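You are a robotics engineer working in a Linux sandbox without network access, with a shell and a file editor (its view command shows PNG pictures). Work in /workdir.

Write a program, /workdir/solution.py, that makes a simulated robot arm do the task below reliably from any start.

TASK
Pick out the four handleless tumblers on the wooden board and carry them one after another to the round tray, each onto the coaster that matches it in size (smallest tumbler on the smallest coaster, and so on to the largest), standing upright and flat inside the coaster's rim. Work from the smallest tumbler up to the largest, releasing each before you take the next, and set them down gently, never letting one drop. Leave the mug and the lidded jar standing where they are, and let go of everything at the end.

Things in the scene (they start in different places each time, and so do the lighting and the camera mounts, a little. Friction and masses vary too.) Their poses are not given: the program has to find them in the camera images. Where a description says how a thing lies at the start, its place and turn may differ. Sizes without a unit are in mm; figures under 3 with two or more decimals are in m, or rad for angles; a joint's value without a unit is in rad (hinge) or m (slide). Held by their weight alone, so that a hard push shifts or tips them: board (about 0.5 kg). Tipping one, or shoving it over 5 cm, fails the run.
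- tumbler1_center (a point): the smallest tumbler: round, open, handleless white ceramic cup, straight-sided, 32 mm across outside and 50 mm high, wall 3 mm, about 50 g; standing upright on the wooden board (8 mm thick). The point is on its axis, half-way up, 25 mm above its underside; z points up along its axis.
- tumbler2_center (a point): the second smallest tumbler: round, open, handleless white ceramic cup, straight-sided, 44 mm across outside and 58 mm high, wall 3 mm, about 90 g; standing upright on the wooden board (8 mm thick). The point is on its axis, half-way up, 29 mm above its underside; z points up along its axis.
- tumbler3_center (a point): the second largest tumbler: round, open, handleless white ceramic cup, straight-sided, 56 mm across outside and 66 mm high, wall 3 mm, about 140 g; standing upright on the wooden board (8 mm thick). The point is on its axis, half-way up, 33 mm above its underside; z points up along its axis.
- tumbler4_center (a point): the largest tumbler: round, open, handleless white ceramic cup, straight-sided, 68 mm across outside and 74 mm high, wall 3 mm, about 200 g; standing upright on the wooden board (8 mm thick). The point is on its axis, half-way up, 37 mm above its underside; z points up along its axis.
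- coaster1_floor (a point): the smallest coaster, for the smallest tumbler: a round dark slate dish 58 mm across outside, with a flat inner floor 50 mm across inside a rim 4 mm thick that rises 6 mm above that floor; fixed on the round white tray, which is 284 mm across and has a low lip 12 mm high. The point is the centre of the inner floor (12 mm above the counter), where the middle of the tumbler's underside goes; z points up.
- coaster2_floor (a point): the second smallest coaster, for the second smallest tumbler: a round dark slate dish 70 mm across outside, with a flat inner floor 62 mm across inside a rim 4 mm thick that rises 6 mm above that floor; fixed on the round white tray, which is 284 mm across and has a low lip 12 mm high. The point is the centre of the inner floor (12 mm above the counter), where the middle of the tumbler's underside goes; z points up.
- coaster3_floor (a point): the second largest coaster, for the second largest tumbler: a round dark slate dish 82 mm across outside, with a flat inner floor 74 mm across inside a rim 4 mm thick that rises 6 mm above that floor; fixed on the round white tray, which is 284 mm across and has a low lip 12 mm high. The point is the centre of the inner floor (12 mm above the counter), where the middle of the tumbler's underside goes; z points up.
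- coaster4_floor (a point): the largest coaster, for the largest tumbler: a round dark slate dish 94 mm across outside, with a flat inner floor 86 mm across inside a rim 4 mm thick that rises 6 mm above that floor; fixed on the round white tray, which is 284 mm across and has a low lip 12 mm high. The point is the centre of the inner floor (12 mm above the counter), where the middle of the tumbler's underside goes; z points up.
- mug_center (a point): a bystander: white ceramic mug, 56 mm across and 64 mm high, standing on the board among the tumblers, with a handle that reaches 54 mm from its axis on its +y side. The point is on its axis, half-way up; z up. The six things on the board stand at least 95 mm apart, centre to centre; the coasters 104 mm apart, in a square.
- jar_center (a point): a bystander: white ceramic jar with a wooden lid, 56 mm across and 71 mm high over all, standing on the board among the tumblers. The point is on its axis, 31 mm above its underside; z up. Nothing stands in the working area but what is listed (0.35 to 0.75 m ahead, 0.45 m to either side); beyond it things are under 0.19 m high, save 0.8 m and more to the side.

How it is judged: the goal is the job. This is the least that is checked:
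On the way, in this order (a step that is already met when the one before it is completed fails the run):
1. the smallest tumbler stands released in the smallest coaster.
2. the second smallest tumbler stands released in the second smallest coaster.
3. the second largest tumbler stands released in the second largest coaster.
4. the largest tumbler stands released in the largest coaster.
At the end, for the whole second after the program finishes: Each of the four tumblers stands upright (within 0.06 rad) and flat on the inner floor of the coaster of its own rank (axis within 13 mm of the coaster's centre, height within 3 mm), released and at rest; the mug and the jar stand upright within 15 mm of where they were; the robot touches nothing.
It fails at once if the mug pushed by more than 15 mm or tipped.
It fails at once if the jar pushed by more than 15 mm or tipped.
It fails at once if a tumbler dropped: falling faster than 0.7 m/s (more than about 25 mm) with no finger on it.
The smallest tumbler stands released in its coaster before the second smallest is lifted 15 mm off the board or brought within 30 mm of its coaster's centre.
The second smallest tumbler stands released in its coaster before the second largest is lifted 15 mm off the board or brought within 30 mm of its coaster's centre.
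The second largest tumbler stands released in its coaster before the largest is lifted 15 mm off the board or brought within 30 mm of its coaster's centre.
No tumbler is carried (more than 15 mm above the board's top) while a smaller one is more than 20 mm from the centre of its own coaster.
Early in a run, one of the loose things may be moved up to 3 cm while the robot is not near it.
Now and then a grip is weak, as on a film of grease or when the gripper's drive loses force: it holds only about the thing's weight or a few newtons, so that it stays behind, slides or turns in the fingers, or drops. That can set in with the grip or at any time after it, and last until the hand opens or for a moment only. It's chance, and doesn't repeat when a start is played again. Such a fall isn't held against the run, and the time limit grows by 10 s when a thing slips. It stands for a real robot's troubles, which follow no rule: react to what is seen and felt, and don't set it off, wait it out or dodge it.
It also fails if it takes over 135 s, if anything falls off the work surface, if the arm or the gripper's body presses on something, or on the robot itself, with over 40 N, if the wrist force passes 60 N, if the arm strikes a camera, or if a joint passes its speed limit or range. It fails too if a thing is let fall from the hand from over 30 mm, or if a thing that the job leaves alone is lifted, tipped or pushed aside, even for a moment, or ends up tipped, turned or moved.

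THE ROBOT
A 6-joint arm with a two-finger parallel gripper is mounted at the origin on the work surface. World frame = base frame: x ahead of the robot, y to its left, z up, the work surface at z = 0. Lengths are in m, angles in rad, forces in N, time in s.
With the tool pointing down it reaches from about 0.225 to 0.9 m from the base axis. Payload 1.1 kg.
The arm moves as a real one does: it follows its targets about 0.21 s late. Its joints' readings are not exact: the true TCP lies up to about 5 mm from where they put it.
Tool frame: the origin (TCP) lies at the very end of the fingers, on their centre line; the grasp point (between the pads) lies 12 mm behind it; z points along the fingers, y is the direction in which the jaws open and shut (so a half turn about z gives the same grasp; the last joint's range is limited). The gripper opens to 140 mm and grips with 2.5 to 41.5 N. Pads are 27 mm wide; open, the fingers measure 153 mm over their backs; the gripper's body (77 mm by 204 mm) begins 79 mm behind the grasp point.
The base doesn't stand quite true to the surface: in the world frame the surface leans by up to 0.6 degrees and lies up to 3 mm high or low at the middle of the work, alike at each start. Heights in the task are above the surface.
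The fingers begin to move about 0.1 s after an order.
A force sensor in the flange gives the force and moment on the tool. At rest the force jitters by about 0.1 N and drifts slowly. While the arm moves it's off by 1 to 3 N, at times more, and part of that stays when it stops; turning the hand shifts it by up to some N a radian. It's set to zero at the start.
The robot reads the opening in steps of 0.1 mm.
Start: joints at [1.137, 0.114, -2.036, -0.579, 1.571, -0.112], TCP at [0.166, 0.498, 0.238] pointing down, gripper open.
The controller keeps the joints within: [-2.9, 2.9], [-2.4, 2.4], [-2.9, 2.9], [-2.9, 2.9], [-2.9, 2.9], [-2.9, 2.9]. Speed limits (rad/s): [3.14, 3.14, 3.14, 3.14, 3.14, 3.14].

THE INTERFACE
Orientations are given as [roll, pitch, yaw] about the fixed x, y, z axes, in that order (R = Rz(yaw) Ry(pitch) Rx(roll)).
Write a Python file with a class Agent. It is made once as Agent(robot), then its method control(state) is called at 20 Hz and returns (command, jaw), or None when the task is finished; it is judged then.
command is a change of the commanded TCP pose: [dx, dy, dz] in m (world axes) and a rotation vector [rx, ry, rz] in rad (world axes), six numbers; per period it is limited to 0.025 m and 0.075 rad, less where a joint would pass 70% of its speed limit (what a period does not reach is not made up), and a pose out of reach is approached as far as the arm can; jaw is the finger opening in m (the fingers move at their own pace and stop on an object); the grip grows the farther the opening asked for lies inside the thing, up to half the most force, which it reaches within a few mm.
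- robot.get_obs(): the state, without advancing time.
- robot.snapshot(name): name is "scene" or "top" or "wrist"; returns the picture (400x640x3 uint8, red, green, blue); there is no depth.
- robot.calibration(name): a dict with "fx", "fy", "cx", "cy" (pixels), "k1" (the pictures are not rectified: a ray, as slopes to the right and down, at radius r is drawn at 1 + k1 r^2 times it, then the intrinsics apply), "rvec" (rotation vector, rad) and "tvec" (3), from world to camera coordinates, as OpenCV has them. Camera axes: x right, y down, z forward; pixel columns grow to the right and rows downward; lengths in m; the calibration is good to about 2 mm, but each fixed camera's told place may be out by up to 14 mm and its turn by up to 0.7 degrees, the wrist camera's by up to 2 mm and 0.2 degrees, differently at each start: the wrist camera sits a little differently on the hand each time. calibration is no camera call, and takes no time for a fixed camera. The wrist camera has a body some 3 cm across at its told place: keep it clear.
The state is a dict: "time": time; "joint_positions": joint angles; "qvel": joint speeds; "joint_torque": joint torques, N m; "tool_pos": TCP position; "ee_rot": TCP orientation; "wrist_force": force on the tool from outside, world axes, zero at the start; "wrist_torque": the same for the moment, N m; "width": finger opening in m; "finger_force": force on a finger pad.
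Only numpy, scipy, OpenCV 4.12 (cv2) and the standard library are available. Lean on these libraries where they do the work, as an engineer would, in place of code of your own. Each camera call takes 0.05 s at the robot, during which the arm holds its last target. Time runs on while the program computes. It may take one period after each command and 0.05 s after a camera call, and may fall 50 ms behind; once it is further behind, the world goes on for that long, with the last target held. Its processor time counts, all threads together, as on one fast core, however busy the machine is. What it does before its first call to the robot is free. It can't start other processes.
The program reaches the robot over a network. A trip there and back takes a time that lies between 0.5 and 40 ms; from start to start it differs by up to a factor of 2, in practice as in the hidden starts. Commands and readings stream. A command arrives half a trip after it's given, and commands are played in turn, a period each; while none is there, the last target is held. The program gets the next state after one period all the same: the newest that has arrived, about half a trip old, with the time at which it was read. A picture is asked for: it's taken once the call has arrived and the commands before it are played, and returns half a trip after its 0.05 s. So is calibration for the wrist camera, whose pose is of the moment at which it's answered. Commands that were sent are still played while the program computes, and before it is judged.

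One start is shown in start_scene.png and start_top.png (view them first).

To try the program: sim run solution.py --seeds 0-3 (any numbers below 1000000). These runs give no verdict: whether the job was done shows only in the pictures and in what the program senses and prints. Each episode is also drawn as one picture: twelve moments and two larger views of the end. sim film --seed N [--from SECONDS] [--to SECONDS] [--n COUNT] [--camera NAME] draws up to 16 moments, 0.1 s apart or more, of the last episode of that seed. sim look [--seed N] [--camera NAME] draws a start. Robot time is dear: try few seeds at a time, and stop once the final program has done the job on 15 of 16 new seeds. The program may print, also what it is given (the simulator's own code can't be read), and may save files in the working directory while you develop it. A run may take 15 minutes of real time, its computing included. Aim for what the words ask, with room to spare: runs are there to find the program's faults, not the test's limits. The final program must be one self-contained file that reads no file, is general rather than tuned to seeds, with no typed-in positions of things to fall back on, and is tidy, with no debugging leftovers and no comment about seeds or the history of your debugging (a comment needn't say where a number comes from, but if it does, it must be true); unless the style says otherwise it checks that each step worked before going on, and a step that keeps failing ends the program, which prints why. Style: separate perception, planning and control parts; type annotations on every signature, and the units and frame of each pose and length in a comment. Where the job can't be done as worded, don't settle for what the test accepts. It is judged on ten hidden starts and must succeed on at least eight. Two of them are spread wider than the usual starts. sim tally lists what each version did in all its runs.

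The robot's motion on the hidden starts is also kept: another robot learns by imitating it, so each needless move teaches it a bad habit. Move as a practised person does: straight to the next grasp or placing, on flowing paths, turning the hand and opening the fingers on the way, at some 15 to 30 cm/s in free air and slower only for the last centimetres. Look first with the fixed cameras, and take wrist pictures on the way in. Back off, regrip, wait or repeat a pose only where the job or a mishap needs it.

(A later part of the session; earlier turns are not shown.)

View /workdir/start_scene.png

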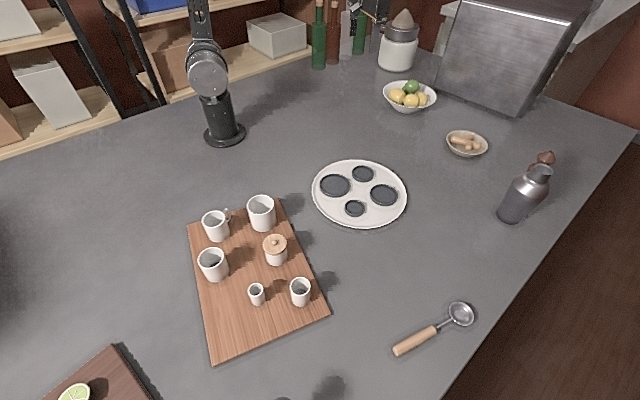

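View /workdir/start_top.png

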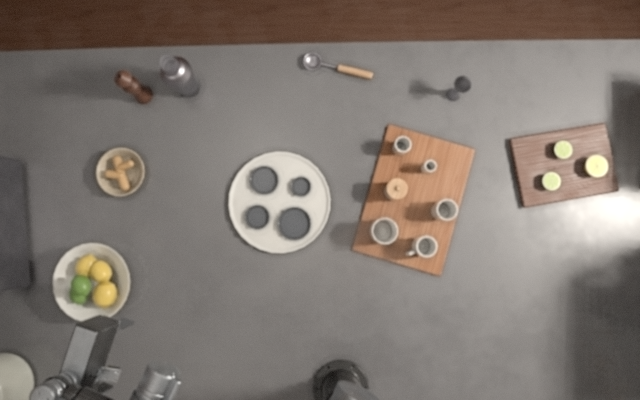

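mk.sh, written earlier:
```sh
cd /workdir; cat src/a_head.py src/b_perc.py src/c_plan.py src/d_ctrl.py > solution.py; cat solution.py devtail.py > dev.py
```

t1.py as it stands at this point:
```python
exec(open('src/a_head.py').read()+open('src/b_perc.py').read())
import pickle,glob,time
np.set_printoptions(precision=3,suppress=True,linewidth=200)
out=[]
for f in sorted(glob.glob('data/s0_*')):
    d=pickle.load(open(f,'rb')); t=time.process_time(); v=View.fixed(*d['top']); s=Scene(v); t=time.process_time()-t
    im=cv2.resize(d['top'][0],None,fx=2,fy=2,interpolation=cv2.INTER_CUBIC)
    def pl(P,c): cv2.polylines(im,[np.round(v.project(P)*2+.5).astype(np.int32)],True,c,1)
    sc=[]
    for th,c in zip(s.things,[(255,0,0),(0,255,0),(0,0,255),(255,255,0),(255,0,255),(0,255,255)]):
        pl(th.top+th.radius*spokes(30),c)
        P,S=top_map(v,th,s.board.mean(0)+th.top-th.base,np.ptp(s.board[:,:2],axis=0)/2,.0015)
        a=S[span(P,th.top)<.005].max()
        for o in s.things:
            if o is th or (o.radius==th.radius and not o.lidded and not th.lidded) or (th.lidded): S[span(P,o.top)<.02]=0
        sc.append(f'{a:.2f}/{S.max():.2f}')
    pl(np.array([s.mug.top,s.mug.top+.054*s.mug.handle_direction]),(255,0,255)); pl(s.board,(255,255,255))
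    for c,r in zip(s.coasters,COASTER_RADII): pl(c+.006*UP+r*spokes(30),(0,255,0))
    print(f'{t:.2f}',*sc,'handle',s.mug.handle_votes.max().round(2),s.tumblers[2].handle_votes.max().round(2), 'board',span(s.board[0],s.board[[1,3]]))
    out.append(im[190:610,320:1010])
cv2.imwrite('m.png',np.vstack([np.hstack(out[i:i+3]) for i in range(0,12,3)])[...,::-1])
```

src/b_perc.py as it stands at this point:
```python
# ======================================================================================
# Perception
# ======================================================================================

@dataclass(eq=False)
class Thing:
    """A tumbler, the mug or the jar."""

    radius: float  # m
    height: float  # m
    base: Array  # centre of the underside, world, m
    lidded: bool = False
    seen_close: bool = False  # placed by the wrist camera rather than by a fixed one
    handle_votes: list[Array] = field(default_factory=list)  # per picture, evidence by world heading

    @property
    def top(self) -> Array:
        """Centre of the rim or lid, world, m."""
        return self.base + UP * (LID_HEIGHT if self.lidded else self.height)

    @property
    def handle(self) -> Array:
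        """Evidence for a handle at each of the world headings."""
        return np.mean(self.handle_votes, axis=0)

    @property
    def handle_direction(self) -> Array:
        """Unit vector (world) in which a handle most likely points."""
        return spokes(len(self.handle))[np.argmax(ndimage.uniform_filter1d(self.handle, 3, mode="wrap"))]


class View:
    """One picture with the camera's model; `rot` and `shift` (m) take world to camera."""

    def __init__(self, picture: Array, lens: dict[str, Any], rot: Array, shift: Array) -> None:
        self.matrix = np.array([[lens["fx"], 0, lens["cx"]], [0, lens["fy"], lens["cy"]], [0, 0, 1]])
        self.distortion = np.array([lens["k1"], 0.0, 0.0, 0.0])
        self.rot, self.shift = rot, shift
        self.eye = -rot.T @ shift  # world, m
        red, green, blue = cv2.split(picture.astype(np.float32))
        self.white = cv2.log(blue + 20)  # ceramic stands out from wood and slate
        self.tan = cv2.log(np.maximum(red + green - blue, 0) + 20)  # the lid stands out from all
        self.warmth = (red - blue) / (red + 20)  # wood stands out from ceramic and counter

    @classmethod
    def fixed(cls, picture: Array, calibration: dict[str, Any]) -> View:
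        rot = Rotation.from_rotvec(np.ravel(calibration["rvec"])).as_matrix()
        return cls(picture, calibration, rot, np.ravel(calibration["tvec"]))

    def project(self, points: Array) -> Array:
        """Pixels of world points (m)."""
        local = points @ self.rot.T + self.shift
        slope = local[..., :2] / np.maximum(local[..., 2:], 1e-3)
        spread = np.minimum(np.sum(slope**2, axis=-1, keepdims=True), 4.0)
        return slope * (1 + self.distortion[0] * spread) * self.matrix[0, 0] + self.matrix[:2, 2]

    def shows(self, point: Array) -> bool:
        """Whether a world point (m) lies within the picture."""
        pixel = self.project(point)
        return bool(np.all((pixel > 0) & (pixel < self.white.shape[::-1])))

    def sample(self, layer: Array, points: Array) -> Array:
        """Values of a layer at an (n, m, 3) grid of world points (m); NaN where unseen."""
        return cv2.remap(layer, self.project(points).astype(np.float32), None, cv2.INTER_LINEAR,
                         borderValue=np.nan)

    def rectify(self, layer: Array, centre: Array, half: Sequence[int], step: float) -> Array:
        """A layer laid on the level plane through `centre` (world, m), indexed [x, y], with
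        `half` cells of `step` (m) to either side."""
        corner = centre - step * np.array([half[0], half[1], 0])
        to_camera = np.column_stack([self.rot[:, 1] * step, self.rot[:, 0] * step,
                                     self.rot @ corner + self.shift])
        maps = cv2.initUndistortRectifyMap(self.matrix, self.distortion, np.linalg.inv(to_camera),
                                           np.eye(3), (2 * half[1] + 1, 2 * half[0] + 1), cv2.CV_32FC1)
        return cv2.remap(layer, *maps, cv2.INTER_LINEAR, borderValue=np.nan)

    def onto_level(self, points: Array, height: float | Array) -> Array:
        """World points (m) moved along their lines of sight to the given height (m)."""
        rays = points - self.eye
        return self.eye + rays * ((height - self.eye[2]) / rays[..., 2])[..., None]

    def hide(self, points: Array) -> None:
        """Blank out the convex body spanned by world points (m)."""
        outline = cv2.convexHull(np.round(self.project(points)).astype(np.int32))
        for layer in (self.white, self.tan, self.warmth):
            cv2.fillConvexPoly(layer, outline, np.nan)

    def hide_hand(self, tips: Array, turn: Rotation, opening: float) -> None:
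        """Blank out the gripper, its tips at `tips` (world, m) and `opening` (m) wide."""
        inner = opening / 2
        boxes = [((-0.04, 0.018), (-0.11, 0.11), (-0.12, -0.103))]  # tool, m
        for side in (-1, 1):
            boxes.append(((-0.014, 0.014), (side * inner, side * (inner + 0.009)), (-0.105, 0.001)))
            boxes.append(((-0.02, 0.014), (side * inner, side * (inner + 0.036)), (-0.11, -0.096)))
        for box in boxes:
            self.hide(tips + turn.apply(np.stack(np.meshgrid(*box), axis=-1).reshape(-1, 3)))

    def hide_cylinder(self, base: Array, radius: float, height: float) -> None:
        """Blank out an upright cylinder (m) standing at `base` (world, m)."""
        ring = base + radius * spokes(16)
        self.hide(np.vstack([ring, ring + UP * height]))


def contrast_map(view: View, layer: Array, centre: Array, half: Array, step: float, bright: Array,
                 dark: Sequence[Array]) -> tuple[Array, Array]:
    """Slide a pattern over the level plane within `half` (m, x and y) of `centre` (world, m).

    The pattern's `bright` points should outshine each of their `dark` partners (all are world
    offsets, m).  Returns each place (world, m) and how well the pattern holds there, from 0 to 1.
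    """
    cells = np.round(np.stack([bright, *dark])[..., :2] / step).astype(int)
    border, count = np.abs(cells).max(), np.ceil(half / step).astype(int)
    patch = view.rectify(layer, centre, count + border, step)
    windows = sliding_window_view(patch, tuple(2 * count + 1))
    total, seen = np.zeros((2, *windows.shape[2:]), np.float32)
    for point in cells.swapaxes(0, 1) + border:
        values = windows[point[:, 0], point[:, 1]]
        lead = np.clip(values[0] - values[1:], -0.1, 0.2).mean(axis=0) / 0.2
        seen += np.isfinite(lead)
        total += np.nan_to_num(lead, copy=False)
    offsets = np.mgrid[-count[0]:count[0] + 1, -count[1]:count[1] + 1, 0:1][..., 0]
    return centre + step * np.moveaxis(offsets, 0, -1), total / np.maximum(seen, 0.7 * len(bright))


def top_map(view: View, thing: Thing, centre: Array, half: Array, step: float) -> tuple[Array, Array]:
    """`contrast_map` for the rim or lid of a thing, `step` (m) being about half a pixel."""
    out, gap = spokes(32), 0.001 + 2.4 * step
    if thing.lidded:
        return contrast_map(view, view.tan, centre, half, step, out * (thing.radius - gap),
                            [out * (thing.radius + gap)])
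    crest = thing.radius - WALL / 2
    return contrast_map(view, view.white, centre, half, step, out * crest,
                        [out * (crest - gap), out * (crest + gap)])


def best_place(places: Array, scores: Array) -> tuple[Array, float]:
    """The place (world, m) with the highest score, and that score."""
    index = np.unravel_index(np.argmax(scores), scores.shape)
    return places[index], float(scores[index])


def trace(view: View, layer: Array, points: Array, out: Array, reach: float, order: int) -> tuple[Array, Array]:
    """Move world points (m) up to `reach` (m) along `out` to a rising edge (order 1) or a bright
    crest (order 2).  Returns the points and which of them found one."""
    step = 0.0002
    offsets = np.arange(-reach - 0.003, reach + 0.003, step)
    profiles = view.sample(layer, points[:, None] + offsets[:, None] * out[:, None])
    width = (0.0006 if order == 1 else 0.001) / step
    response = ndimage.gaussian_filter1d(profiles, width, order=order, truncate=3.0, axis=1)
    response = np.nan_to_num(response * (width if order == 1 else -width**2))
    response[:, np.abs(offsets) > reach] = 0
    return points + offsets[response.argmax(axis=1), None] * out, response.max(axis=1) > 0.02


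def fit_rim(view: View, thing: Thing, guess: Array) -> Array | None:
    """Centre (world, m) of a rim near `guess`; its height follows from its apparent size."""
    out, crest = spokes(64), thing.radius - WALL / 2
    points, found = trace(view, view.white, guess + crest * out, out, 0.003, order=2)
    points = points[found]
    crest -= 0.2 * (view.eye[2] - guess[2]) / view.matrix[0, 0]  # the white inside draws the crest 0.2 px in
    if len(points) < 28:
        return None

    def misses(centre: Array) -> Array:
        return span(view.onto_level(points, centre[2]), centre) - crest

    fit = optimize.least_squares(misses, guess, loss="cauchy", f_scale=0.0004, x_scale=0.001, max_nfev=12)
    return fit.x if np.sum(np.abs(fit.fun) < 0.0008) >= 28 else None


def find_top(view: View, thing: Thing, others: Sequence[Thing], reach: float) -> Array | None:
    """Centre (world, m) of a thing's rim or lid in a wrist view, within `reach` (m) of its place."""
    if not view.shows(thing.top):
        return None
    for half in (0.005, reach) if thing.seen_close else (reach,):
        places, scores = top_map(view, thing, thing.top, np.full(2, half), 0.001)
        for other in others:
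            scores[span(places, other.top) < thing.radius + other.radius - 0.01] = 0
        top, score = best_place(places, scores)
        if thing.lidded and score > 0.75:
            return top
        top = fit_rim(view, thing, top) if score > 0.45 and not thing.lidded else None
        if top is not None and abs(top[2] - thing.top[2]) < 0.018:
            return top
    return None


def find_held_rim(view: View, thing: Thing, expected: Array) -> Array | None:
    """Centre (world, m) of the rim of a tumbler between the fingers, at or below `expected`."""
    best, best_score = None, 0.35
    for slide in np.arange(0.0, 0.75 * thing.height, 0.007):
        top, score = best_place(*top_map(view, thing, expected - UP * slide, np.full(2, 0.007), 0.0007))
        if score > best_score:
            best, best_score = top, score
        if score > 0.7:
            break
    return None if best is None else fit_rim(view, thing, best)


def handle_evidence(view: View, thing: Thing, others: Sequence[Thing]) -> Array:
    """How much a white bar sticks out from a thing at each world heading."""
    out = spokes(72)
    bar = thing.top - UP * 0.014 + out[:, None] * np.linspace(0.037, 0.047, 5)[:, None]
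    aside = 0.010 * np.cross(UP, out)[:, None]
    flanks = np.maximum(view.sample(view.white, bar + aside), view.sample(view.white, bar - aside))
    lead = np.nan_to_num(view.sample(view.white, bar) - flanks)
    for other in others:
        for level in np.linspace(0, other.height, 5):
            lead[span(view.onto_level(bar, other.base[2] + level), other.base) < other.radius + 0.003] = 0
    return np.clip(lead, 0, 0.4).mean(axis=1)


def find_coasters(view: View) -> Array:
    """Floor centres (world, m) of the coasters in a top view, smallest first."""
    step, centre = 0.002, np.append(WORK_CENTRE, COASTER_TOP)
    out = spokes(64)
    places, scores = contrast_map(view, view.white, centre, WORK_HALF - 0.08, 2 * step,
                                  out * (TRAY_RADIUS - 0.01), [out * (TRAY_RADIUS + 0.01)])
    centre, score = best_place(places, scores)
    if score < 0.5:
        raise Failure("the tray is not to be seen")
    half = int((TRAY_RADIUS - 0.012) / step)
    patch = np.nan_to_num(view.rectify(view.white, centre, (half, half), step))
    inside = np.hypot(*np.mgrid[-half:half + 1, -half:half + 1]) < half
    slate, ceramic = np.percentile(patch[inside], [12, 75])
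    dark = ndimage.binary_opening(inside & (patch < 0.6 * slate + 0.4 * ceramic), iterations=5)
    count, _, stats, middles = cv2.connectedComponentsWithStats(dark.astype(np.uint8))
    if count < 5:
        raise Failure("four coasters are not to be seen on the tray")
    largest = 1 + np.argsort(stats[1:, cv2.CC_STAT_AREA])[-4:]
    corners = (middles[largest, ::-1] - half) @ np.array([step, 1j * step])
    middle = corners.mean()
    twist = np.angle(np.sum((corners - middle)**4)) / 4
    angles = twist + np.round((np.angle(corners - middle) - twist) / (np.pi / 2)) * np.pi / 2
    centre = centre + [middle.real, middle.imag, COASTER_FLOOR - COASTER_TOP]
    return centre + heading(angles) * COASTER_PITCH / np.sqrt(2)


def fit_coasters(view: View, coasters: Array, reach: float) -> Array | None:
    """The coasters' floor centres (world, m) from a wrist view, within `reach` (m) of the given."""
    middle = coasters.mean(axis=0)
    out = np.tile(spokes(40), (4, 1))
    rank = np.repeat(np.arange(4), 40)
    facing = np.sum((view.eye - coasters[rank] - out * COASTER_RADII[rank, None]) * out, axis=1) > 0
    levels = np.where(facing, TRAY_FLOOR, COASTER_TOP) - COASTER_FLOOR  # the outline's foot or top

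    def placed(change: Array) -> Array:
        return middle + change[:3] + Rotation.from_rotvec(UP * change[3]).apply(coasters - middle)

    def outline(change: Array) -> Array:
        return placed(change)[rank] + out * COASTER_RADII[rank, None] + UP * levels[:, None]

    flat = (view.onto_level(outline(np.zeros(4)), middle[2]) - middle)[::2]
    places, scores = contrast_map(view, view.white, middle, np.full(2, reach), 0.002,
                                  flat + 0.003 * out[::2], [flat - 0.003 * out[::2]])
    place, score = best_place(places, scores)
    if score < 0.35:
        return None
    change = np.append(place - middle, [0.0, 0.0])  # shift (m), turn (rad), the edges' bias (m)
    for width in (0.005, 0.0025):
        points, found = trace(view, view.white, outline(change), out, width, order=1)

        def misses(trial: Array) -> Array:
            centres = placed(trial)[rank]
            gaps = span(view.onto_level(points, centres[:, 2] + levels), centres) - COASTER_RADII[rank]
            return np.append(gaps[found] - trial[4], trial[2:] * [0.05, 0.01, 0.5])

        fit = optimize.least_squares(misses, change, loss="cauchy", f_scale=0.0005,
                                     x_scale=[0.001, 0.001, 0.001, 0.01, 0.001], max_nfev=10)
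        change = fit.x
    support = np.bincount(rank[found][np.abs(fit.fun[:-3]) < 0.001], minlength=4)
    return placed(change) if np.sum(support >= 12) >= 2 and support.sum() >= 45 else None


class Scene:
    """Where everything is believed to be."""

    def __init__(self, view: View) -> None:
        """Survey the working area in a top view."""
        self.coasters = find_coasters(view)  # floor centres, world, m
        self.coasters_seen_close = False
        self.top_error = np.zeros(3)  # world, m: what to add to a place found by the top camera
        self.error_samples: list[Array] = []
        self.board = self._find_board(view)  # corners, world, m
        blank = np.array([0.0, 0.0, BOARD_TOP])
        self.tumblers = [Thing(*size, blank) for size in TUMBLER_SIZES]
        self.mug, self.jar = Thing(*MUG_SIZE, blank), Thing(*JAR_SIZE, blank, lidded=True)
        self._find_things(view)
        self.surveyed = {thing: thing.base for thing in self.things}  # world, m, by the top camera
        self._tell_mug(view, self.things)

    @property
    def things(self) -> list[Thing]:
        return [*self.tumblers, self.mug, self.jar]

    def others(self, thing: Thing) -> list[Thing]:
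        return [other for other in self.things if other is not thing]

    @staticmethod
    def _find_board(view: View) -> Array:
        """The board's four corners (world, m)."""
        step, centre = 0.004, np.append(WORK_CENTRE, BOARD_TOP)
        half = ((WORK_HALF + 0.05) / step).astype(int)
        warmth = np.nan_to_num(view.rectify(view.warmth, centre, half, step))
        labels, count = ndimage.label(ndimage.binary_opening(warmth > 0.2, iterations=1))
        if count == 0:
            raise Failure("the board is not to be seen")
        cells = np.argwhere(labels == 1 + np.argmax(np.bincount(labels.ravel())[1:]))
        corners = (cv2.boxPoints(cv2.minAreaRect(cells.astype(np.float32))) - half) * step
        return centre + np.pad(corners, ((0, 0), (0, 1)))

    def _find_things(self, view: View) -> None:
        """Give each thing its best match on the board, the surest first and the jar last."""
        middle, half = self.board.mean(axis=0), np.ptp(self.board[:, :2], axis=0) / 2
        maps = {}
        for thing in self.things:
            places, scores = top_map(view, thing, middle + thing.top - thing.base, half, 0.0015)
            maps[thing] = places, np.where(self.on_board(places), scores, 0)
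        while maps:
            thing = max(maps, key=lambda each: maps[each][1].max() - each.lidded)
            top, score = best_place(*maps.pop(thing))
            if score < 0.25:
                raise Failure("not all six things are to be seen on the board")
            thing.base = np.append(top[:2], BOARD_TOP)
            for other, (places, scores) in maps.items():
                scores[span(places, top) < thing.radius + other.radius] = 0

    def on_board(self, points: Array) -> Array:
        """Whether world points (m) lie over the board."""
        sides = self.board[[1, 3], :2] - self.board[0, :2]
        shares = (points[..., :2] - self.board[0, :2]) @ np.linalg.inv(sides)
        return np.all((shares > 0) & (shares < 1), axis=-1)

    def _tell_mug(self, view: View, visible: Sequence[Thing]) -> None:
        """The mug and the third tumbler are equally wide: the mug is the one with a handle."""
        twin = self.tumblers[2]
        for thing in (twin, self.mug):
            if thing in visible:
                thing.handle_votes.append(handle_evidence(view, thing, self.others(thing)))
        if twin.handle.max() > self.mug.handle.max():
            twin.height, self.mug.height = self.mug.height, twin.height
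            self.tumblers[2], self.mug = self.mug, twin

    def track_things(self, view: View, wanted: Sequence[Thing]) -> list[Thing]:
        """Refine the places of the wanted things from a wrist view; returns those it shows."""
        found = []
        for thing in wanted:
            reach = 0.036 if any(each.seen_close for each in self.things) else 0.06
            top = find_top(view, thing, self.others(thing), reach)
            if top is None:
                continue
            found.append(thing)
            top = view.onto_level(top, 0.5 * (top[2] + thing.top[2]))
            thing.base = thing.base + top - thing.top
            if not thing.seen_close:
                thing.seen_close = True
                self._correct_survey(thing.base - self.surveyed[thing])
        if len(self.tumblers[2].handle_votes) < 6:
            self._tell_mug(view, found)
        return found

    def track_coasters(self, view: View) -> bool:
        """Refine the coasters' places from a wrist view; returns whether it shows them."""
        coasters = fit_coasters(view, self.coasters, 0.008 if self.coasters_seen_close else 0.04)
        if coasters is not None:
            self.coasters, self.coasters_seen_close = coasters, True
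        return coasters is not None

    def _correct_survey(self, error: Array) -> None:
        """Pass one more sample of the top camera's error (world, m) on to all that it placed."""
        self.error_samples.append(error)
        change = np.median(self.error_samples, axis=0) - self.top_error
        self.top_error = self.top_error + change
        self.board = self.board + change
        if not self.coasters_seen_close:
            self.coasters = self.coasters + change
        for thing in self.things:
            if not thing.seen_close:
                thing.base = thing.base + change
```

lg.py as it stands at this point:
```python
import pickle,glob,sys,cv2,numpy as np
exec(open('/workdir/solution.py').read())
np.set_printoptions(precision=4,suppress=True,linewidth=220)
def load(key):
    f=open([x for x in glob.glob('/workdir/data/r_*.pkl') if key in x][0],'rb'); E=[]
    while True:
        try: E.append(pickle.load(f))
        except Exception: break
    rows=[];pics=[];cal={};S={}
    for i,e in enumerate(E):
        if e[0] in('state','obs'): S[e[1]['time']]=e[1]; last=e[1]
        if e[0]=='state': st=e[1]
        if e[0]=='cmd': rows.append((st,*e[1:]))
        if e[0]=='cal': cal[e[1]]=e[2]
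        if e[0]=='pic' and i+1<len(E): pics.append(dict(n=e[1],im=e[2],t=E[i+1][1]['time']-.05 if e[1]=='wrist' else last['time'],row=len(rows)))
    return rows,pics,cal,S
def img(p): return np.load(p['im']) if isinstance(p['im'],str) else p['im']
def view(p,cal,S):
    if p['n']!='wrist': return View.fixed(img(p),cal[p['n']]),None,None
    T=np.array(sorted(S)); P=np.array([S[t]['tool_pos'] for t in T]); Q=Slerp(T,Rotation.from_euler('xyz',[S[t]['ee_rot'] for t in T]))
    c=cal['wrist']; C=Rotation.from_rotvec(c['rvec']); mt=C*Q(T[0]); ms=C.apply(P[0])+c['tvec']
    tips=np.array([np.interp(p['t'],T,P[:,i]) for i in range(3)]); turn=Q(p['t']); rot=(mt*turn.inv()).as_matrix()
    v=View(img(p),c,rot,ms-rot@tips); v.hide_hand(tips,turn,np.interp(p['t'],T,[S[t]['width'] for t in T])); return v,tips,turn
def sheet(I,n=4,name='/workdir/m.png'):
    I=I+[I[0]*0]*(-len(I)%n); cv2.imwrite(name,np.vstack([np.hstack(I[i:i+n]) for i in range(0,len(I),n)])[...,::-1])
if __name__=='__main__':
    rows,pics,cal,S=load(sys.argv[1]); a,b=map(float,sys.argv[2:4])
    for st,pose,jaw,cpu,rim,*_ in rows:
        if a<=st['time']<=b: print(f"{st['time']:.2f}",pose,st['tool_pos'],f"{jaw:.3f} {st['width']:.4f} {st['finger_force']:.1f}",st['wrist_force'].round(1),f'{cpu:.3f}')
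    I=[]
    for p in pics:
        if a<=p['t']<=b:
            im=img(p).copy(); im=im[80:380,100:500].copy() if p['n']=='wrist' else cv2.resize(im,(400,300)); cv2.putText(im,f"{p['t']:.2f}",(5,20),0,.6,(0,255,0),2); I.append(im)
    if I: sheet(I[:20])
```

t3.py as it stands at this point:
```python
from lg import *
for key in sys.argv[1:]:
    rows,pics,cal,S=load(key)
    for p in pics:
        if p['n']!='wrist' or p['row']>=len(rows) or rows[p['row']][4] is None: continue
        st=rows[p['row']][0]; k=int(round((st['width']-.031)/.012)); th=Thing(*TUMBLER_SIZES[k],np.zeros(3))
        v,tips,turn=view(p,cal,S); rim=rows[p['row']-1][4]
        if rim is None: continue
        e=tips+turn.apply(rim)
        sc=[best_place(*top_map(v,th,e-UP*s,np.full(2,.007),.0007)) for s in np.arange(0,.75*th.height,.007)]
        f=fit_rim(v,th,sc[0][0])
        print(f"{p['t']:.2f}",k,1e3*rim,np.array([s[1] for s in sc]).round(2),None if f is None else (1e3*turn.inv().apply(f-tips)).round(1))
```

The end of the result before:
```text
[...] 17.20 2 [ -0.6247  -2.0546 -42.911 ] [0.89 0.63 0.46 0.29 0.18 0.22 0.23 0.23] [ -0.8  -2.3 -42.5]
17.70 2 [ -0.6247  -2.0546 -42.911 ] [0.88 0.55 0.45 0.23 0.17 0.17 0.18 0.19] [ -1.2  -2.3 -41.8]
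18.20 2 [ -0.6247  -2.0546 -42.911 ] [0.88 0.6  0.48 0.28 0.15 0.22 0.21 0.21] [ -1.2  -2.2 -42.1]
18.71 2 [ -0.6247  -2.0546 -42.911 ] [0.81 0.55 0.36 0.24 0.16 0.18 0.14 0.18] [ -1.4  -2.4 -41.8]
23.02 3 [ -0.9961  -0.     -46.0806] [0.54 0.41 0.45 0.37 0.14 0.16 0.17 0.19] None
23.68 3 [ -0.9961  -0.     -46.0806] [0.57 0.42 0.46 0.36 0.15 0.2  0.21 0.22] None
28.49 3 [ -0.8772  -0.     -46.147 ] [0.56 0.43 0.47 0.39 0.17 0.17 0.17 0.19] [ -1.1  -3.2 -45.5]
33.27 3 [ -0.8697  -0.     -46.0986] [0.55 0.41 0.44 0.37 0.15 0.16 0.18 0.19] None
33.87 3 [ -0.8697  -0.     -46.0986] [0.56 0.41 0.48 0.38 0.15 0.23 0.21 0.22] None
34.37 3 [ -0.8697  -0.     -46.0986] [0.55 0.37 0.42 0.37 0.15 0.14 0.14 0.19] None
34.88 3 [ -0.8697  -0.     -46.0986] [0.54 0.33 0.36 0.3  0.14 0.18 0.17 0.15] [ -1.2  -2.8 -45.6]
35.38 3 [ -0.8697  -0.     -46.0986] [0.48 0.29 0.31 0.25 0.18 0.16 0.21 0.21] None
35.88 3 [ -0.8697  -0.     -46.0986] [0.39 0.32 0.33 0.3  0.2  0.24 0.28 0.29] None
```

```bash
cd /workdir; cat > t4.py <<'E'
from lg import *
I=[]
for key,ts in (('888802',[5.45,5.70,10.26,22.34]),('823522',[12.78,23.02,35.38,35.88])):
    rows,pics,cal,S=load(key)
    for t in ts:
        p=min(pics,key=lambda p:abs(p['t']-t)); im=img(p).copy(); v,_,_=view(p,cal,S); im[np.isnan(v.white),0]=160
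        I.append(cv2.resize(im[205:355,195:345],None,fx=3,fy=3,interpolation=cv2.INTER_CUBIC))
sheet(I)
E
python3 t4.py
```

View /workdir/m.png

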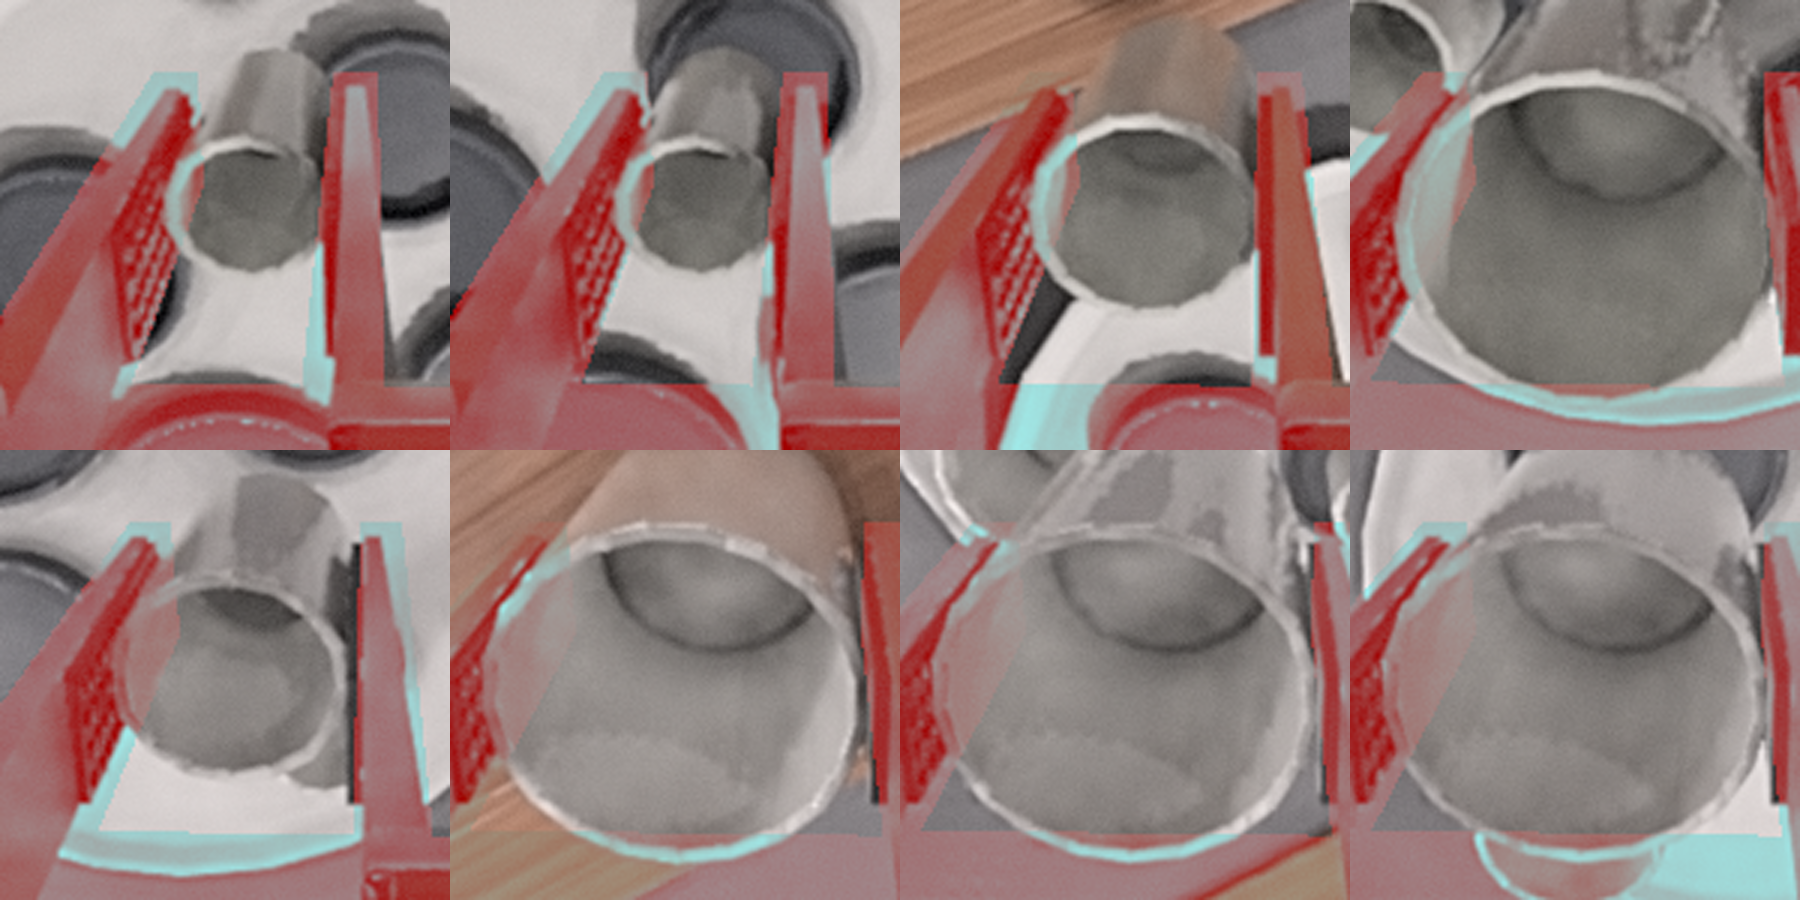

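```bash
cd /workdir; python3 - <<'E'
s=open('src/b_perc.py').read()
i=s.index('    def hide_hand'); j=s.index('    def hide_cylinder'); k=s.index('def contrast_map')
s=s[:i]+s[j:k]+'''class WristView(View):
    """A wrist picture, with the tips' place (world, m), the tool-to-world rotation and the
    fingers' opening (m) at its exposure."""

    def __init__(self, picture: Array, lens: dict[str, Any], rot: Array, shift: Array, tips: Array,
                 turn: Rotation, opening: float) -> None:
        super().__init__(picture, lens, rot, shift)
        self.tips, self.turn, self.opening = tips, turn, opening

    def to_world(self, points: Array) -> Array:
        """Tool points (m) in the world."""
        return self.tips + self.turn.apply(points)

    def to_tool(self, points: Array) -> Array:
        """World points (m) in the tool frame."""
        return (points - self.tips) @ self.turn.as_matrix()

    def hide_hand(self) -> None:
        """Blank out the gripper's body, finger mounts and fingers."""
        inner = self.opening / 2
        boxes = [((-0.04, 0.015), (-0.11, 0.11), (-0.12, -0.104))]  # tool, m
        for side in (-1, 1):
            boxes.append(((-0.02, 0.014), (side * inner, side * (inner + 0.036)), (-0.11, -0.096)))
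            boxes.append(((-0.014, 0.014), (side * inner, side * (inner + 0.009)), (-0.105, 0.001)))
        for box in boxes:
            self.hide(self.to_world(np.stack(np.meshgrid(*box), axis=-1).reshape(-1, 3)))


'''+s[k:]
i=s.index('def find_held_rim'); j=s.index('def handle_evidence')
s=s[:i]+'''def find_held_rim(view: WristView, thing: Thing, last: Array) -> Array | None:
    """Centre (tool, m) of the rim of a tumbler between the fingers, last seen at `last` (tool, m).

    It is taken to have moved only if it shows clearly better elsewhere.
    """
    start = view.to_world(last)
    top, score = best_place(*top_map(view, thing, start, np.full(2, 0.0028), 0.0007))
    if score < 0.65:
        score = max(0.45, score + 0.12)
        for slide in np.arange(0.0, -last[2] + 0.003, 0.006):
            places, scores = top_map(view, thing, start - UP * slide, np.full(2, 0.012), 0.0008)
            scores[np.abs(view.to_tool(places)[..., 1] - last[1]) > 0.003] = 0
            if scores.max() > score:
                top, score = best_place(places, scores)
    top = fit_rim(view, thing, top)
    return None if top is None else view.to_tool(top)


'''+s[j:]
s=s.replace("response.max(axis=1) > 0.02","response.max(axis=1) > 0.012")
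open('src/b_perc.py','w').write(s)
s=open('lg.py').read()
s=s.replace("v=View(img(p),c,rot,ms-rot@tips); v.hide_hand(tips,turn,np.interp(p['t'],T,[S[t]['width'] for t in T]));","v=WristView(img(p),c,rot,ms-rot@tips,tips,turn,np.interp(p['t'],T,[S[t]['width'] for t in T]));")
open('lg.py','w').write(s)
s=open('t3.py').read()
s=s.replace("f=fit_rim(v,th,sc[0][0])","t0=time.process_time();f=find_held_rim(v,th,rim);t0=time.process_time()-t0").replace("(1e3*turn.inv().apply(f-tips)).round(1)","(1e3*f).round(1),round(t0,3)").replace("from lg","import time\nfrom lg")
open('t3.py','w').write(s)
E
sh mk.sh; python3 t3.py 888802 823522 | awk 'NR<45 || NR%2==0'
```

```text
3.64 0 [ -1.1995  -0.     -31.1589] [0.85 0.77 0.49 0.34 0.21 0.2 ] [ -0.4   0.1 -33.1] 0.004
3.94 0 [ -1.5603  -0.2397 -31.1609] [0.85 0.78 0.48 0.36 0.23 0.19] [ -0.2   0.1 -33.5] 0.003
4.19 0 [ -1.5603  -0.2397 -31.1609] [0.87 0.81 0.49 0.35 0.19 0.17] [ -0.3   0.1 -33.3] 0.002
4.45 0 [ -1.5603  -0.2397 -31.1609] [0.87 0.8  0.48 0.35 0.2  0.19] [ -0.4   0.1 -33.2] 0.003
4.70 0 [ -1.5603  -0.2397 -31.1609] [0.83 0.77 0.47 0.35 0.19 0.16] [ -0.3   0.2 -33.4] 0.003
4.95 0 [ -1.5603  -0.2397 -31.1609] [0.8  0.77 0.46 0.32 0.24 0.21] [ -0.5  -0.  -33. ] 0.003
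5.20 0 [ -1.5603  -0.2397 -31.1609] [0.84 0.8  0.46 0.33 0.34 0.31] [  0.1   0.3 -34.1] 0.003
5.45 0 [ -1.5603  -0.2397 -31.1609] [0.65 0.61 0.46 0.26 0.22 0.22] [ -1.3  -0.3 -31.6] 0.008
5.70 0 [ -1.5603  -0.2397 -31.1609] [0.59 0.54 0.44 0.31 0.28 0.27] [ -1.2  -0.3 -31.7] 0.007
9.21 1 [ -0.7791  -0.     -38.9343] [0.86 0.64 0.47 0.25 0.17 0.2  0.19] [ -0.7   0.  -40.4] 0.003
9.51 1 [ -1.6785  -0.0929 -38.9373] [0.88 0.62 0.47 0.38 0.2  0.2  0.2 ] [ -0.7   0.1 -40.4] 0.003
9.76 1 [ -1.6785  -0.0929 -38.9373] [0.79 0.89 0.47 0.46 0.22 0.17 0.18] [ -1.1   0.1 -35.4] 0.003
10.01 1 [ -1.6785  -0.0929 -38.9373] [0.78 0.88 0.47 0.47 0.24 0.19 0.18] [ -1.1   0.1 -35.5] 0.003
10.26 1 [ -1.6785  -0.0929 -38.9373] [0.67 0.69 0.47 0.48 0.23 0.18 0.19] [ -1.1   0.1 -35.4] 0.003
10.51 1 [ -1.6785  -0.0929 -38.9373] [0.73 0.81 0.43 0.44 0.21 0.26 0.2 ] [ -1.2  -0.  -35.5] 0.003
10.77 1 [ -1.6785  -0.0929 -38.9373] [0.62 0.7  0.4  0.39 0.24 0.3  0.28] [ -1.1   0.2 -35.3] 0.009
11.02 1 [ -1.6785  -0.0929 -38.9373] [0.6  0.69 0.4  0.36 0.26 0.22 0.25] [ -1.3   0.2 -35. ] 0.009
14.38 2 [ -0.4649  -0.     -42.4234] [0.92 0.48 0.41 0.39 0.22 0.26 0.2  0.17] [  0.1   0.3 -43.3] 0.003
14.67 2 [ -0.532    0.2041 -42.4232] [0.92 0.49 0.4  0.38 0.22 0.22 0.17 0.2 ] [  0.2   0.3 -43.5] 0.004
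14.92 2 [ -0.532    0.2041 -42.4232] [0.92 0.48 0.42 0.38 0.17 0.21 0.2  0.19] [  0.    0.3 -43.1] 0.003
15.17 2 [ -0.532    0.2041 -42.4232] [0.92 0.49 0.41 0.4  0.16 0.21 0.18 0.2 ] [  0.3   0.4 -44. ] 0.003
15.42 2 [ -0.532    0.2041 -42.4232] [0.83 0.43 0.4  0.39 0.15 0.18 0.14 0.21] [  0.1   0.3 -43.4] 0.003
15.67 2 [ -0.532    0.2041 -42.4232] [0.76 0.44 0.41 0.41 0.21 0.19 0.18 0.17] [ -0.1   0.2 -42.9] 0.003
15.92 2 [ -0.532    0.2041 -42.4232] [0.86 0.46 0.42 0.4  0.23 0.21 0.21 0.32] [  0.1   0.3 -43.4] 0.003
16.18 2 [ -0.532    0.2041 -42.4232] [0.7  0.4  0.42 0.41 0.23 0.22 0.23 0.28] [ -0.2   0.1 -42.7] 0.004
20.28 3 [ -0.6868  -0.     -46.1531] [0.89 0.5  0.41 0.38 0.2  0.17 0.17 0.17] [ -0.3   0.4 -46.5] 0.003
20.58 3 [ -0.4997   0.3081 -46.1519] [0.89 0.51 0.41 0.39 0.16 0.19 0.16 0.2 ] [ -0.    0.4 -46.8] 0.003
20.84 3 [ -0.4997   0.3081 -46.1519] [0.89 0.51 0.39 0.37 0.16 0.15 0.13 0.15] [ -0.3   0.4 -46.4] 0.003
21.09 3 [ -0.4997   0.3081 -46.1519] [0.88 0.49 0.4  0.36 0.16 0.16 0.13 0.14] [ -0.3   0.4 -46.4] 0.003
21.34 3 [ -0.4997   0.3081 -46.1519] [0.82 0.43 0.39 0.36 0.15 0.14 0.14 0.17] [ -0.2   0.3 -46.7] 0.003
21.59 3 [ -0.4997   0.3081 -46.1519] [0.75 0.4  0.39 0.37 0.14 0.17 0.16 0.16] [ -0.3   0.5 -46.4] 0.002
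21.84 3 [ -0.4997   0.3081 -46.1519] [0.76 0.39 0.42 0.36 0.2  0.21 0.18 0.16] [ -0.3   0.3 -46.4] 0.003
22.09 3 [ -0.4997   0.3081 -46.1519] [0.79 0.44 0.38 0.34 0.24 0.2  0.2  0.23] [ -0.2   0.3 -46.7] 0.003
22.34 3 [ -0.4997   0.3081 -46.1519] [0.62 0.31 0.34 0.29 0.2  0.19 0.23 0.23] [ -0.5   0.2 -46.4] 0.012
22.59 3 [ -0.4997   0.3081 -46.1519] [0.83 0.47 0.39 0.31 0.21 0.23 0.23 0.24] [ -0.3   0.4 -46.5] 0.003
4.53 0 [ -0.3265  -0.     -29.769 ] [0.67 0.67 0.48 0.32 0.18 0.23] [ -0.1  -2.2 -30.1] 0.003
4.84 0 [ -0.227   -2.4022 -29.7782] [0.66 0.68 0.48 0.31 0.2  0.19] [ -0.   -2.2 -30.3] 0.002
5.09 0 [ -0.227   -2.4022 -29.7782] [0.68 0.7  0.49 0.31 0.22 0.2 ] [  0.1  -2.2 -30.4] 0.002
5.34 0 [ -0.227   -2.4022 -29.7782] [0.67 0.69 0.46 0.31 0.2  0.21] [  0.1  -2.2 -30.4] 0.003
5.59 0 [ -0.227   -2.4022 -29.7782] [0.69 0.7  0.46 0.28 0.23 0.2 ] [  0.1  -2.3 -30.3] 0.003
5.84 0 [ -0.227   -2.4022 -29.7782] [0.69 0.71 0.45 0.27 0.22 0.18] [  0.2  -2.2 -30.6] 0.003
6.10 0 [ -0.227   -2.4022 -29.7782] [0.61 0.62 0.41 0.28 0.24 0.23] [  0.2  -2.3 -30.5] 0.008
6.35 0 [ -0.227   -2.4022 -29.7782] [0.66 0.66 0.44 0.3  0.23 0.18] [  0.6  -2.1 -31.1] 0.003
10.21 1 [ -0.5508  -0.     -39.4315] [0.77 0.56 0.51 0.32 0.17 0.2  0.19] [ -0.4  -2.4 -40.4] 0.003
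10.77 1 [ -1.122   -2.428  -39.4392] [0.76 0.51 0.5  0.38 0.19 0.26 0.23] [ -0.5  -2.5 -40.2] 0.003
11.27 1 [ -1.122   -2.428  -39.4392] [0.75 0.55 0.46 0.35 0.19 0.26 0.24] [ -0.4  -2.4 -40.4] 0.003
11.77 1 [ -1.122   -2.428  -39.4392] [0.78 0.53 0.45 0.35 0.16 0.24 0.24] [  0.2  -2.4 -41.2] 0.003
12.27 1 [ -1.122   -2.428  -39.4392] [0.73 0.56 0.39 0.27 0.2  0.27 0.23] [ -0.3  -2.3 -40.6] 0.003
12.78 1 [ -1.122   -2.428  -39.4392] [0.61 0.49 0.41 0.31 0.17 0.29 0.29] [ -0.1  -2.4 -40.9] 0.01
17.20 2 [ -0.6247  -2.0546 -42.911 ] [0.78 0.58 0.47 0.29 0.2  0.22 0.21 0.23] [ -0.7  -2.2 -42.7] 0.003
17.70 2 [ -0.6247  -2.0546 -42.911 ] [0.73 0.51 0.47 0.25 0.18 0.19 0.23 0.2 ] [ -1.   -2.2 -42.3] 0.002
18.20 2 [ -0.6247  -2.0546 -42.911 ] [0.77 0.53 0.5  0.28 0.18 0.21 0.2  0.2 ] [ -0.9  -2.1 -42.5] 0.002
18.71 2 [ -0.6247  -2.0546 -42.911 ] [0.7  0.46 0.38 0.19 0.17 0.19 0.18 0.19] [ -0.8  -2.1 -42.6] 0.002
23.02 3 [ -0.9961  -0.     -46.0806] [0.72 0.42 0.38 0.3  0.19 0.18 0.2  0.17] [ -1.1  -2.4 -46.5] 0.003
23.68 3 [ -0.9961  -0.     -46.0806] [0.75 0.42 0.4  0.31 0.18 0.19 0.21 0.19] [ -1.2  -2.4 -46.3] 0.003
28.49 3 [ -0.8772  -0.     -46.147 ] [0.75 0.42 0.4  0.31 0.19 0.19 0.19 0.19] [ -1.1  -2.5 -46.2] 0.003
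33.27 3 [ -0.8697  -0.     -46.0986] [0.74 0.41 0.41 0.31 0.18 0.19 0.19 0.17] [ -1.1  -2.4 -46.1] 0.003
33.87 3 [ -0.8697  -0.     -46.0986] [0.76 0.41 0.4  0.3  0.17 0.18 0.2  0.22] [ -1.1  -2.5 -46.2] 0.003
34.37 3 [ -0.8697  -0.     -46.0986] [0.75 0.44 0.37 0.28 0.17 0.18 0.18 0.15] [ -0.9  -2.4 -46.4] 0.003
34.88 3 [ -0.8697  -0.     -46.0986] [0.7  0.41 0.31 0.23 0.17 0.15 0.17 0.17] [ -0.9  -2.4 -46.4] 0.003
35.38 3 [ -0.8697  -0.     -46.0986] [0.67 0.41 0.25 0.19 0.17 0.19 0.19 0.2 ] [ -0.5  -2.2 -46.9] 0.003
35.88 3 [ -0.8697  -0.     -46.0986] [0.6  0.32 0.27 0.22 0.21 0.19 0.21 0.24] [ -0.7  -2.4 -46.6] 0.011
```

```bash
cd /workdir; python3 - <<'E'
s=open('src/b_perc.py').read()
# things get an axis
s=s.replace('''    lidded: bool = False
''','''    lidded: bool = False
    axis: Array = field(default_factory=lambda: UP)  # unit vector from underside to top, world
''')
s=s.replace("return self.base + UP * (LID_HEIGHT if self.lidded else self.height)",'''return self.base + self.axis * (LID_HEIGHT if self.lidded else self.height)

    @property
    def middle(self) -> Array:
        """The point half way along its axis, world, m."""
        return self.base + self.axis * self.height / 2

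    @property
    def lying(self) -> bool:
        return bool(self.axis[2] < 0.7)''')
s=s.replace('''    def hide_cylinder(self, base: Array, radius: float, height: float) -> None:
        """Blank out an upright cylinder (m) standing at `base` (world, m)."""
        ring = base + radius * spokes(16)
        self.hide(np.vstack([ring, ring + UP * height]))''','''    def hide_thing(self, thing: Thing) -> None:
        ring = (thing.radius + 0.002) * spokes_about(thing.axis, 16)
        self.hide(np.vstack([thing.base + ring, thing.top + ring]))''')
s=s.replace('''        lead = np.clip(values[0] - values[1:], -0.1, 0.2).mean(axis=0) / 0.2
''','''        lead = outshines(values[0], values[1:])
''')
s=s.replace('''def contrast_map(''','''def outshines(bright: Array, dark: Array) -> Array:
    """How surely, up to 1, log brightnesses exceed their partners stacked along the first axis."""
    return np.clip(bright - dark, -0.1, 0.2).mean(axis=0) / 0.2


def contrast_map(''')
i=s.index('def fit_rim'); j=s.index('def find_top')
s=s[:i]+'''def rim_scores(view: View, radius: float, centres: Array, axes: Array) -> Array:
    """How well, from 0 to 1, a rim of `radius` (m) shows at each centre (world, m) and axis."""
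    out = spokes_about(axes, 24)
    inner, crest, outer = (view.sample(view.white, centres[:, None] + out * (radius - WALL / 2 + gap))
                           for gap in (-0.0028, 0.0, 0.0028))
    return np.nan_to_num(outshines(crest, np.stack([inner, outer]))).mean(axis=1)


def fit_rim(view: View, radius: float, guess: Array, axis: Array = UP,
            pivot: Array = np.zeros(3)) -> tuple[Array, Array] | None:
    """Centre (world, m) and axis of a rim of `radius` (m) near `guess`; its distance follows from
    its apparent size.  The axis is free to turn about `pivot` (world) if that is given."""
    out, crest = spokes_about(axis, 64), radius - WALL / 2
    points, found = trace(view, view.white, guess + crest * out, out, 0.003, order=2)
    if found.sum() < 28:
        return None
    rays = points[found] - view.eye
    crest -= 0.2 * np.linalg.norm(view.eye - guess) / view.matrix[0, 0]  # the white inside draws it 0.2 px in
    sideways = np.cross(pivot, axis)

    def turned(angle: float) -> Array:
        return (axis + angle * sideways) / np.hypot(1, angle * np.linalg.norm(sideways))

    def misses(trial: Array) -> Array:
        normal, offset = turned(trial[3]), view.eye - trial[:3]
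        hits = offset - rays * ((offset @ normal) / (rays @ normal))[:, None]
        return np.append(np.linalg.norm(hits, axis=1) - crest, 0.001 * trial[3])

    fit = optimize.least_squares(misses, np.append(guess, 0.0), loss="cauchy", f_scale=0.0004,
                                 x_scale=[0.001, 0.001, 0.001, 0.03], max_nfev=12)
    return (fit.x[:3], turned(fit.x[3])) if np.sum(np.abs(fit.fun) < 0.0008) > 28 else None


'''+s[j:]
s=s.replace('''        top = fit_rim(view, thing, top) if score > 0.45 and not thing.lidded else None
        if top is not None and abs(top[2] - thing.top[2]) < 0.018:
            return top''','''        rim = fit_rim(view, thing.radius, top) if score > 0.45 and not thing.lidded else None
        if rim is not None and abs(rim[0][2] - thing.top[2]) < 0.018:
            return rim[0]''')
i=s.index('def find_held_rim'); j=s.index('def handle_evidence')
s=s[:i]+'''def find_held_rim(view: WristView, radius: float, rim: Array, axis: Array) -> tuple[Array, Array] | None:
    """Rim centre (tool, m) and axis (tool) of the tumbler in the fingers, last seen as given.

    It is taken to have slid or turned only if it shows clearly better that way.
    """
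    def best(slides: Array, shifts: Array, angles: Array) -> tuple[float, Array, Array]:
        slide, shift, angle = (grid.reshape(-1, 1) for grid in np.meshgrid(slides, shifts, angles))
        turns = Rotation.from_rotvec(angle * [0, 1, 0])
        pads = np.array([0, 0, -PAD_CENTRE])
        rims = view.to_world(pads + turns.apply(rim - pads + shift * across + slide * UP))
        axes = view.turn.apply(turns.apply(axis))
        scores = rim_scores(view, radius, rims, axes)
        return scores.max(), rims[scores.argmax()], axes[scores.argmax()]

    across, none = np.array([1.0, 0.0, 0.0]), np.zeros(1)
    match = best(np.arange(-0.003, 0.0031, 0.0015), np.linspace(-0.002, 0.002, 5), none)
    if match[0] < 0.6:
        moved = best(np.arange(-0.009, 0.004 - rim[2], 0.0015), np.linspace(-0.003, 0.003, 5),
                     np.arange(-0.72, 0.73, 0.09))
        if moved[0] > max(0.52, match[0] + 0.1):
            match = moved
    fit = fit_rim(view, radius, *match[1:], pivot=view.turn.apply([0.0, 1.0, 0.0])) if match[0] > 0.35 else None
    return None if fit is None else (view.to_tool(fit[0]), view.turn.inv().apply(fit[1]))


'''+s[j:]
open('src/b_perc.py','w').write(s)
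s=open('src/a_head.py').read()
s=s.replace('''def span(''','''def spokes_about(axes: Array, count: int) -> Array:
    """Unit vectors spread evenly round each unit axis (world; any that is not straight down)."""
    flat = spokes(count)
    halfway = (axes + UP)[..., None, :]
    return flat - halfway * np.sum(flat * halfway, axis=-1, keepdims=True) / halfway[..., 2:]


def span(''')
open('src/a_head.py','w').write(s)
E
cat > t3.py <<'E'
import time
from lg import *
for key in sys.argv[1:]:
    rows,pics,cal,S=load(key)
    for p in pics:
        if p['n']!='wrist' or p['row']>=len(rows) or rows[p['row']][4] is None: continue
        st=rows[p['row']][0]; k=int(round((st['width']-.031)/.012)); r=TUMBLER_SIZES[k][0]
        v,tips,turn=view(p,cal,S); rim=rows[p['row']-1][4]
        if rim is None: continue
        t0=time.process_time();f=find_held_rim(v,r,rim,-UP);t0=time.process_time()-t0
        print(f"{p['t']:.2f}",k,(1e3*rim).round(1),None if f is None else ((1e3*f[0]).round(1),f[1][0].round(3)),round(t0,3))
E
sh mk.sh; python3 t3.py 888802 823522 | sed 's/array//;s/np.float64//' | awk 'NR<20 || NR%2==0'
```

```text
3.64 0 [ -1.2  -0.  -31.2] (([  0.3,   0.3, -34.2]), (-0.011)) 0.006
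3.94 0 [ -1.6  -0.2 -31.2] (([  0.7,   0.4, -35.1]), (-0.025)) 0.004
4.19 0 [ -1.6  -0.2 -31.2] (([  0.6,   0.4, -34.7]), (-0.019)) 0.003
4.45 0 [ -1.6  -0.2 -31.2] (([  0. ,   0.2, -33.8]), (-0.011)) 0.004
4.70 0 [ -1.6  -0.2 -31.2] (([  0.3,   0.4, -34.4]), (-0.017)) 0.004
4.95 0 [ -1.6  -0.2 -31.2] (([ -0.7,  -0.1, -32.7]), (0.011)) 0.003
5.20 0 [ -1.6  -0.2 -31.2] (([  0.6,   0.5, -34.9]), (-0.008)) 0.004
5.45 0 [ -1.6  -0.2 -31.2] (([ -0.8,  -0.1, -32.3]), (-0.007)) 0.004
5.70 0 [ -1.6  -0.2 -31.2] (([ -0.2,   0. , -33.3]), (-0.027)) 0.018
9.21 1 [ -0.8  -0.  -38.9] (([  0.2,   0.4, -41.8]), (-0.022)) 0.004
9.51 1 [ -1.7  -0.1 -38.9] (([ -0.2,   0.3, -41.3]), (-0.014)) 0.004
9.76 1 [ -1.7  -0.1 -38.9] (([ -0.2,   0.3, -37. ]), (-0.024)) 0.003
10.01 1 [ -1.7  -0.1 -38.9] (([ -0.3,   0.3, -36.9]), (-0.024)) 0.003
10.26 1 [ -1.7  -0.1 -38.9] (([  0.3,   0.4, -37.9]), (-0.043)) 0.004
10.51 1 [ -1.7  -0.1 -38.9] (([ -0.2,   0.3, -37.2]), (-0.026)) 0.004
10.77 1 [ -1.7  -0.1 -38.9] (([  0.3,   0.5, -37.9]), (-0.046)) 0.004
11.02 1 [ -1.7  -0.1 -38.9] (([  0.2,   0.6, -37.7]), (-0.047)) 0.004
14.38 2 [ -0.5  -0.  -42.4] (([  1.6,   0.8, -45.9]), (-0.037)) 0.004
14.67 2 [ -0.5   0.2 -42.4] (([  1.1,   0.6, -45. ]), (-0.025)) 0.004
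14.92 2 [ -0.5   0.2 -42.4] (([  1. ,   0.6, -45. ]), (-0.026)) 0.004
15.42 2 [ -0.5   0.2 -42.4] (([  1. ,   0.6, -44.9]), (-0.023)) 0.004
15.92 2 [ -0.5   0.2 -42.4] (([  2. ,   1.2, -46.8]), (-0.046)) 0.004
20.28 3 [ -0.7  -0.  -46.2] (([  0.5,   0.6, -47.9]), (-0.019)) 0.004
20.84 3 [ -0.5   0.3 -46.2] (([  0.7,   0.8, -48.3]), (-0.026)) 0.004
21.34 3 [ -0.5   0.3 -46.2] (([  0.8,   0.9, -48.5]), (-0.029)) 0.004
21.84 3 [ -0.5   0.3 -46.2] (([  1. ,   1. , -48.9]), (-0.038)) 0.004
22.34 3 [ -0.5   0.3 -46.2] (([  0.3,   1. , -49.2]), (0.021)) 0.005
4.53 0 [ -0.3  -0.  -29.8] (([  0.1,  -2.2, -30.3]), (0.005)) 0.014
5.09 0 [ -0.2  -2.4 -29.8] (([  0.1,  -2.2, -30.3]), (0.007)) 0.003
5.59 0 [ -0.2  -2.4 -29.8] (([ -0.3,  -2.4, -29.6]), (0.019)) 0.003
6.10 0 [ -0.2  -2.4 -29.8] (([  0.1,  -2.3, -30.3]), (0.008)) 0.003
10.21 1 [ -0.6  -0.  -39.4] (([  1.3,  -1.8, -43.4]), (-0.046)) 0.016
10.77 1 [ -1.1  -2.4 -39.4] (([  0.8,  -2.1, -42.6]), (-0.037)) 0.003
11.27 1 [ -1.1  -2.4 -39.4] (([  1. ,  -2.1, -42.7]), (-0.038)) 0.004
11.77 1 [ -1.1  -2.4 -39.4] (([  1.1,  -2. , -42.9]), (-0.039)) 0.004
12.27 1 [ -1.1  -2.4 -39.4] (([  1.1,  -2. , -42.9]), (-0.035)) 0.004
12.78 1 [ -1.1  -2.4 -39.4] (([  0.7,  -2.2, -42.1]), (-0.034)) 0.004
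17.20 2 [ -0.6  -2.1 -42.9] (([ -0.3,  -1.9, -43.5]), (-0.009)) 0.003
17.70 2 [ -0.6  -2.1 -42.9] (([ -0.1,  -1.8, -43.7]), (-0.022)) 0.004
18.20 2 [ -0.6  -2.1 -42.9] (([ -0.4,  -2. , -43.3]), (-0.014)) 0.003
18.71 2 [ -0.6  -2.1 -42.9] (([ -0.4,  -1.9, -43.4]), (-0.015)) 0.003
23.02 3 [ -1.   -0.  -46.1] (([ -0.8,  -2.2, -47. ]), (-0.003)) 0.018
23.68 3 [ -1.   -0.  -46.1] (([ -0.6,  -2. , -47.3]), (-0.007)) 0.018
28.49 3 [ -0.9  -0.  -46.1] (([ -0.8,  -2.2, -46.6]), (0.003)) 0.018
33.27 3 [ -0.9  -0.  -46.1] (([ -0.8,  -2.2, -46.6]), (0.002)) 0.018
33.87 3 [ -0.9  -0.  -46.1] (([ -0.9,  -2.3, -46.5]), (0.001)) 0.018
34.37 3 [ -0.9  -0.  -46.1] (([ -0.8,  -2.3, -46.6]), (0.002)) 0.018
34.88 3 [ -0.9  -0.  -46.1] (([ -0.5,  -2.1, -47.3]), (-0.014)) 0.017
35.38 3 [ -0.9  -0.  -46.1] (([ -0.4,  -2. , -47.2]), (-0.004)) 0.018
35.88 3 [ -0.9  -0.  -46.1] (([  0.5,  -1.3, -49.4]), (-0.041)) 0.018
```

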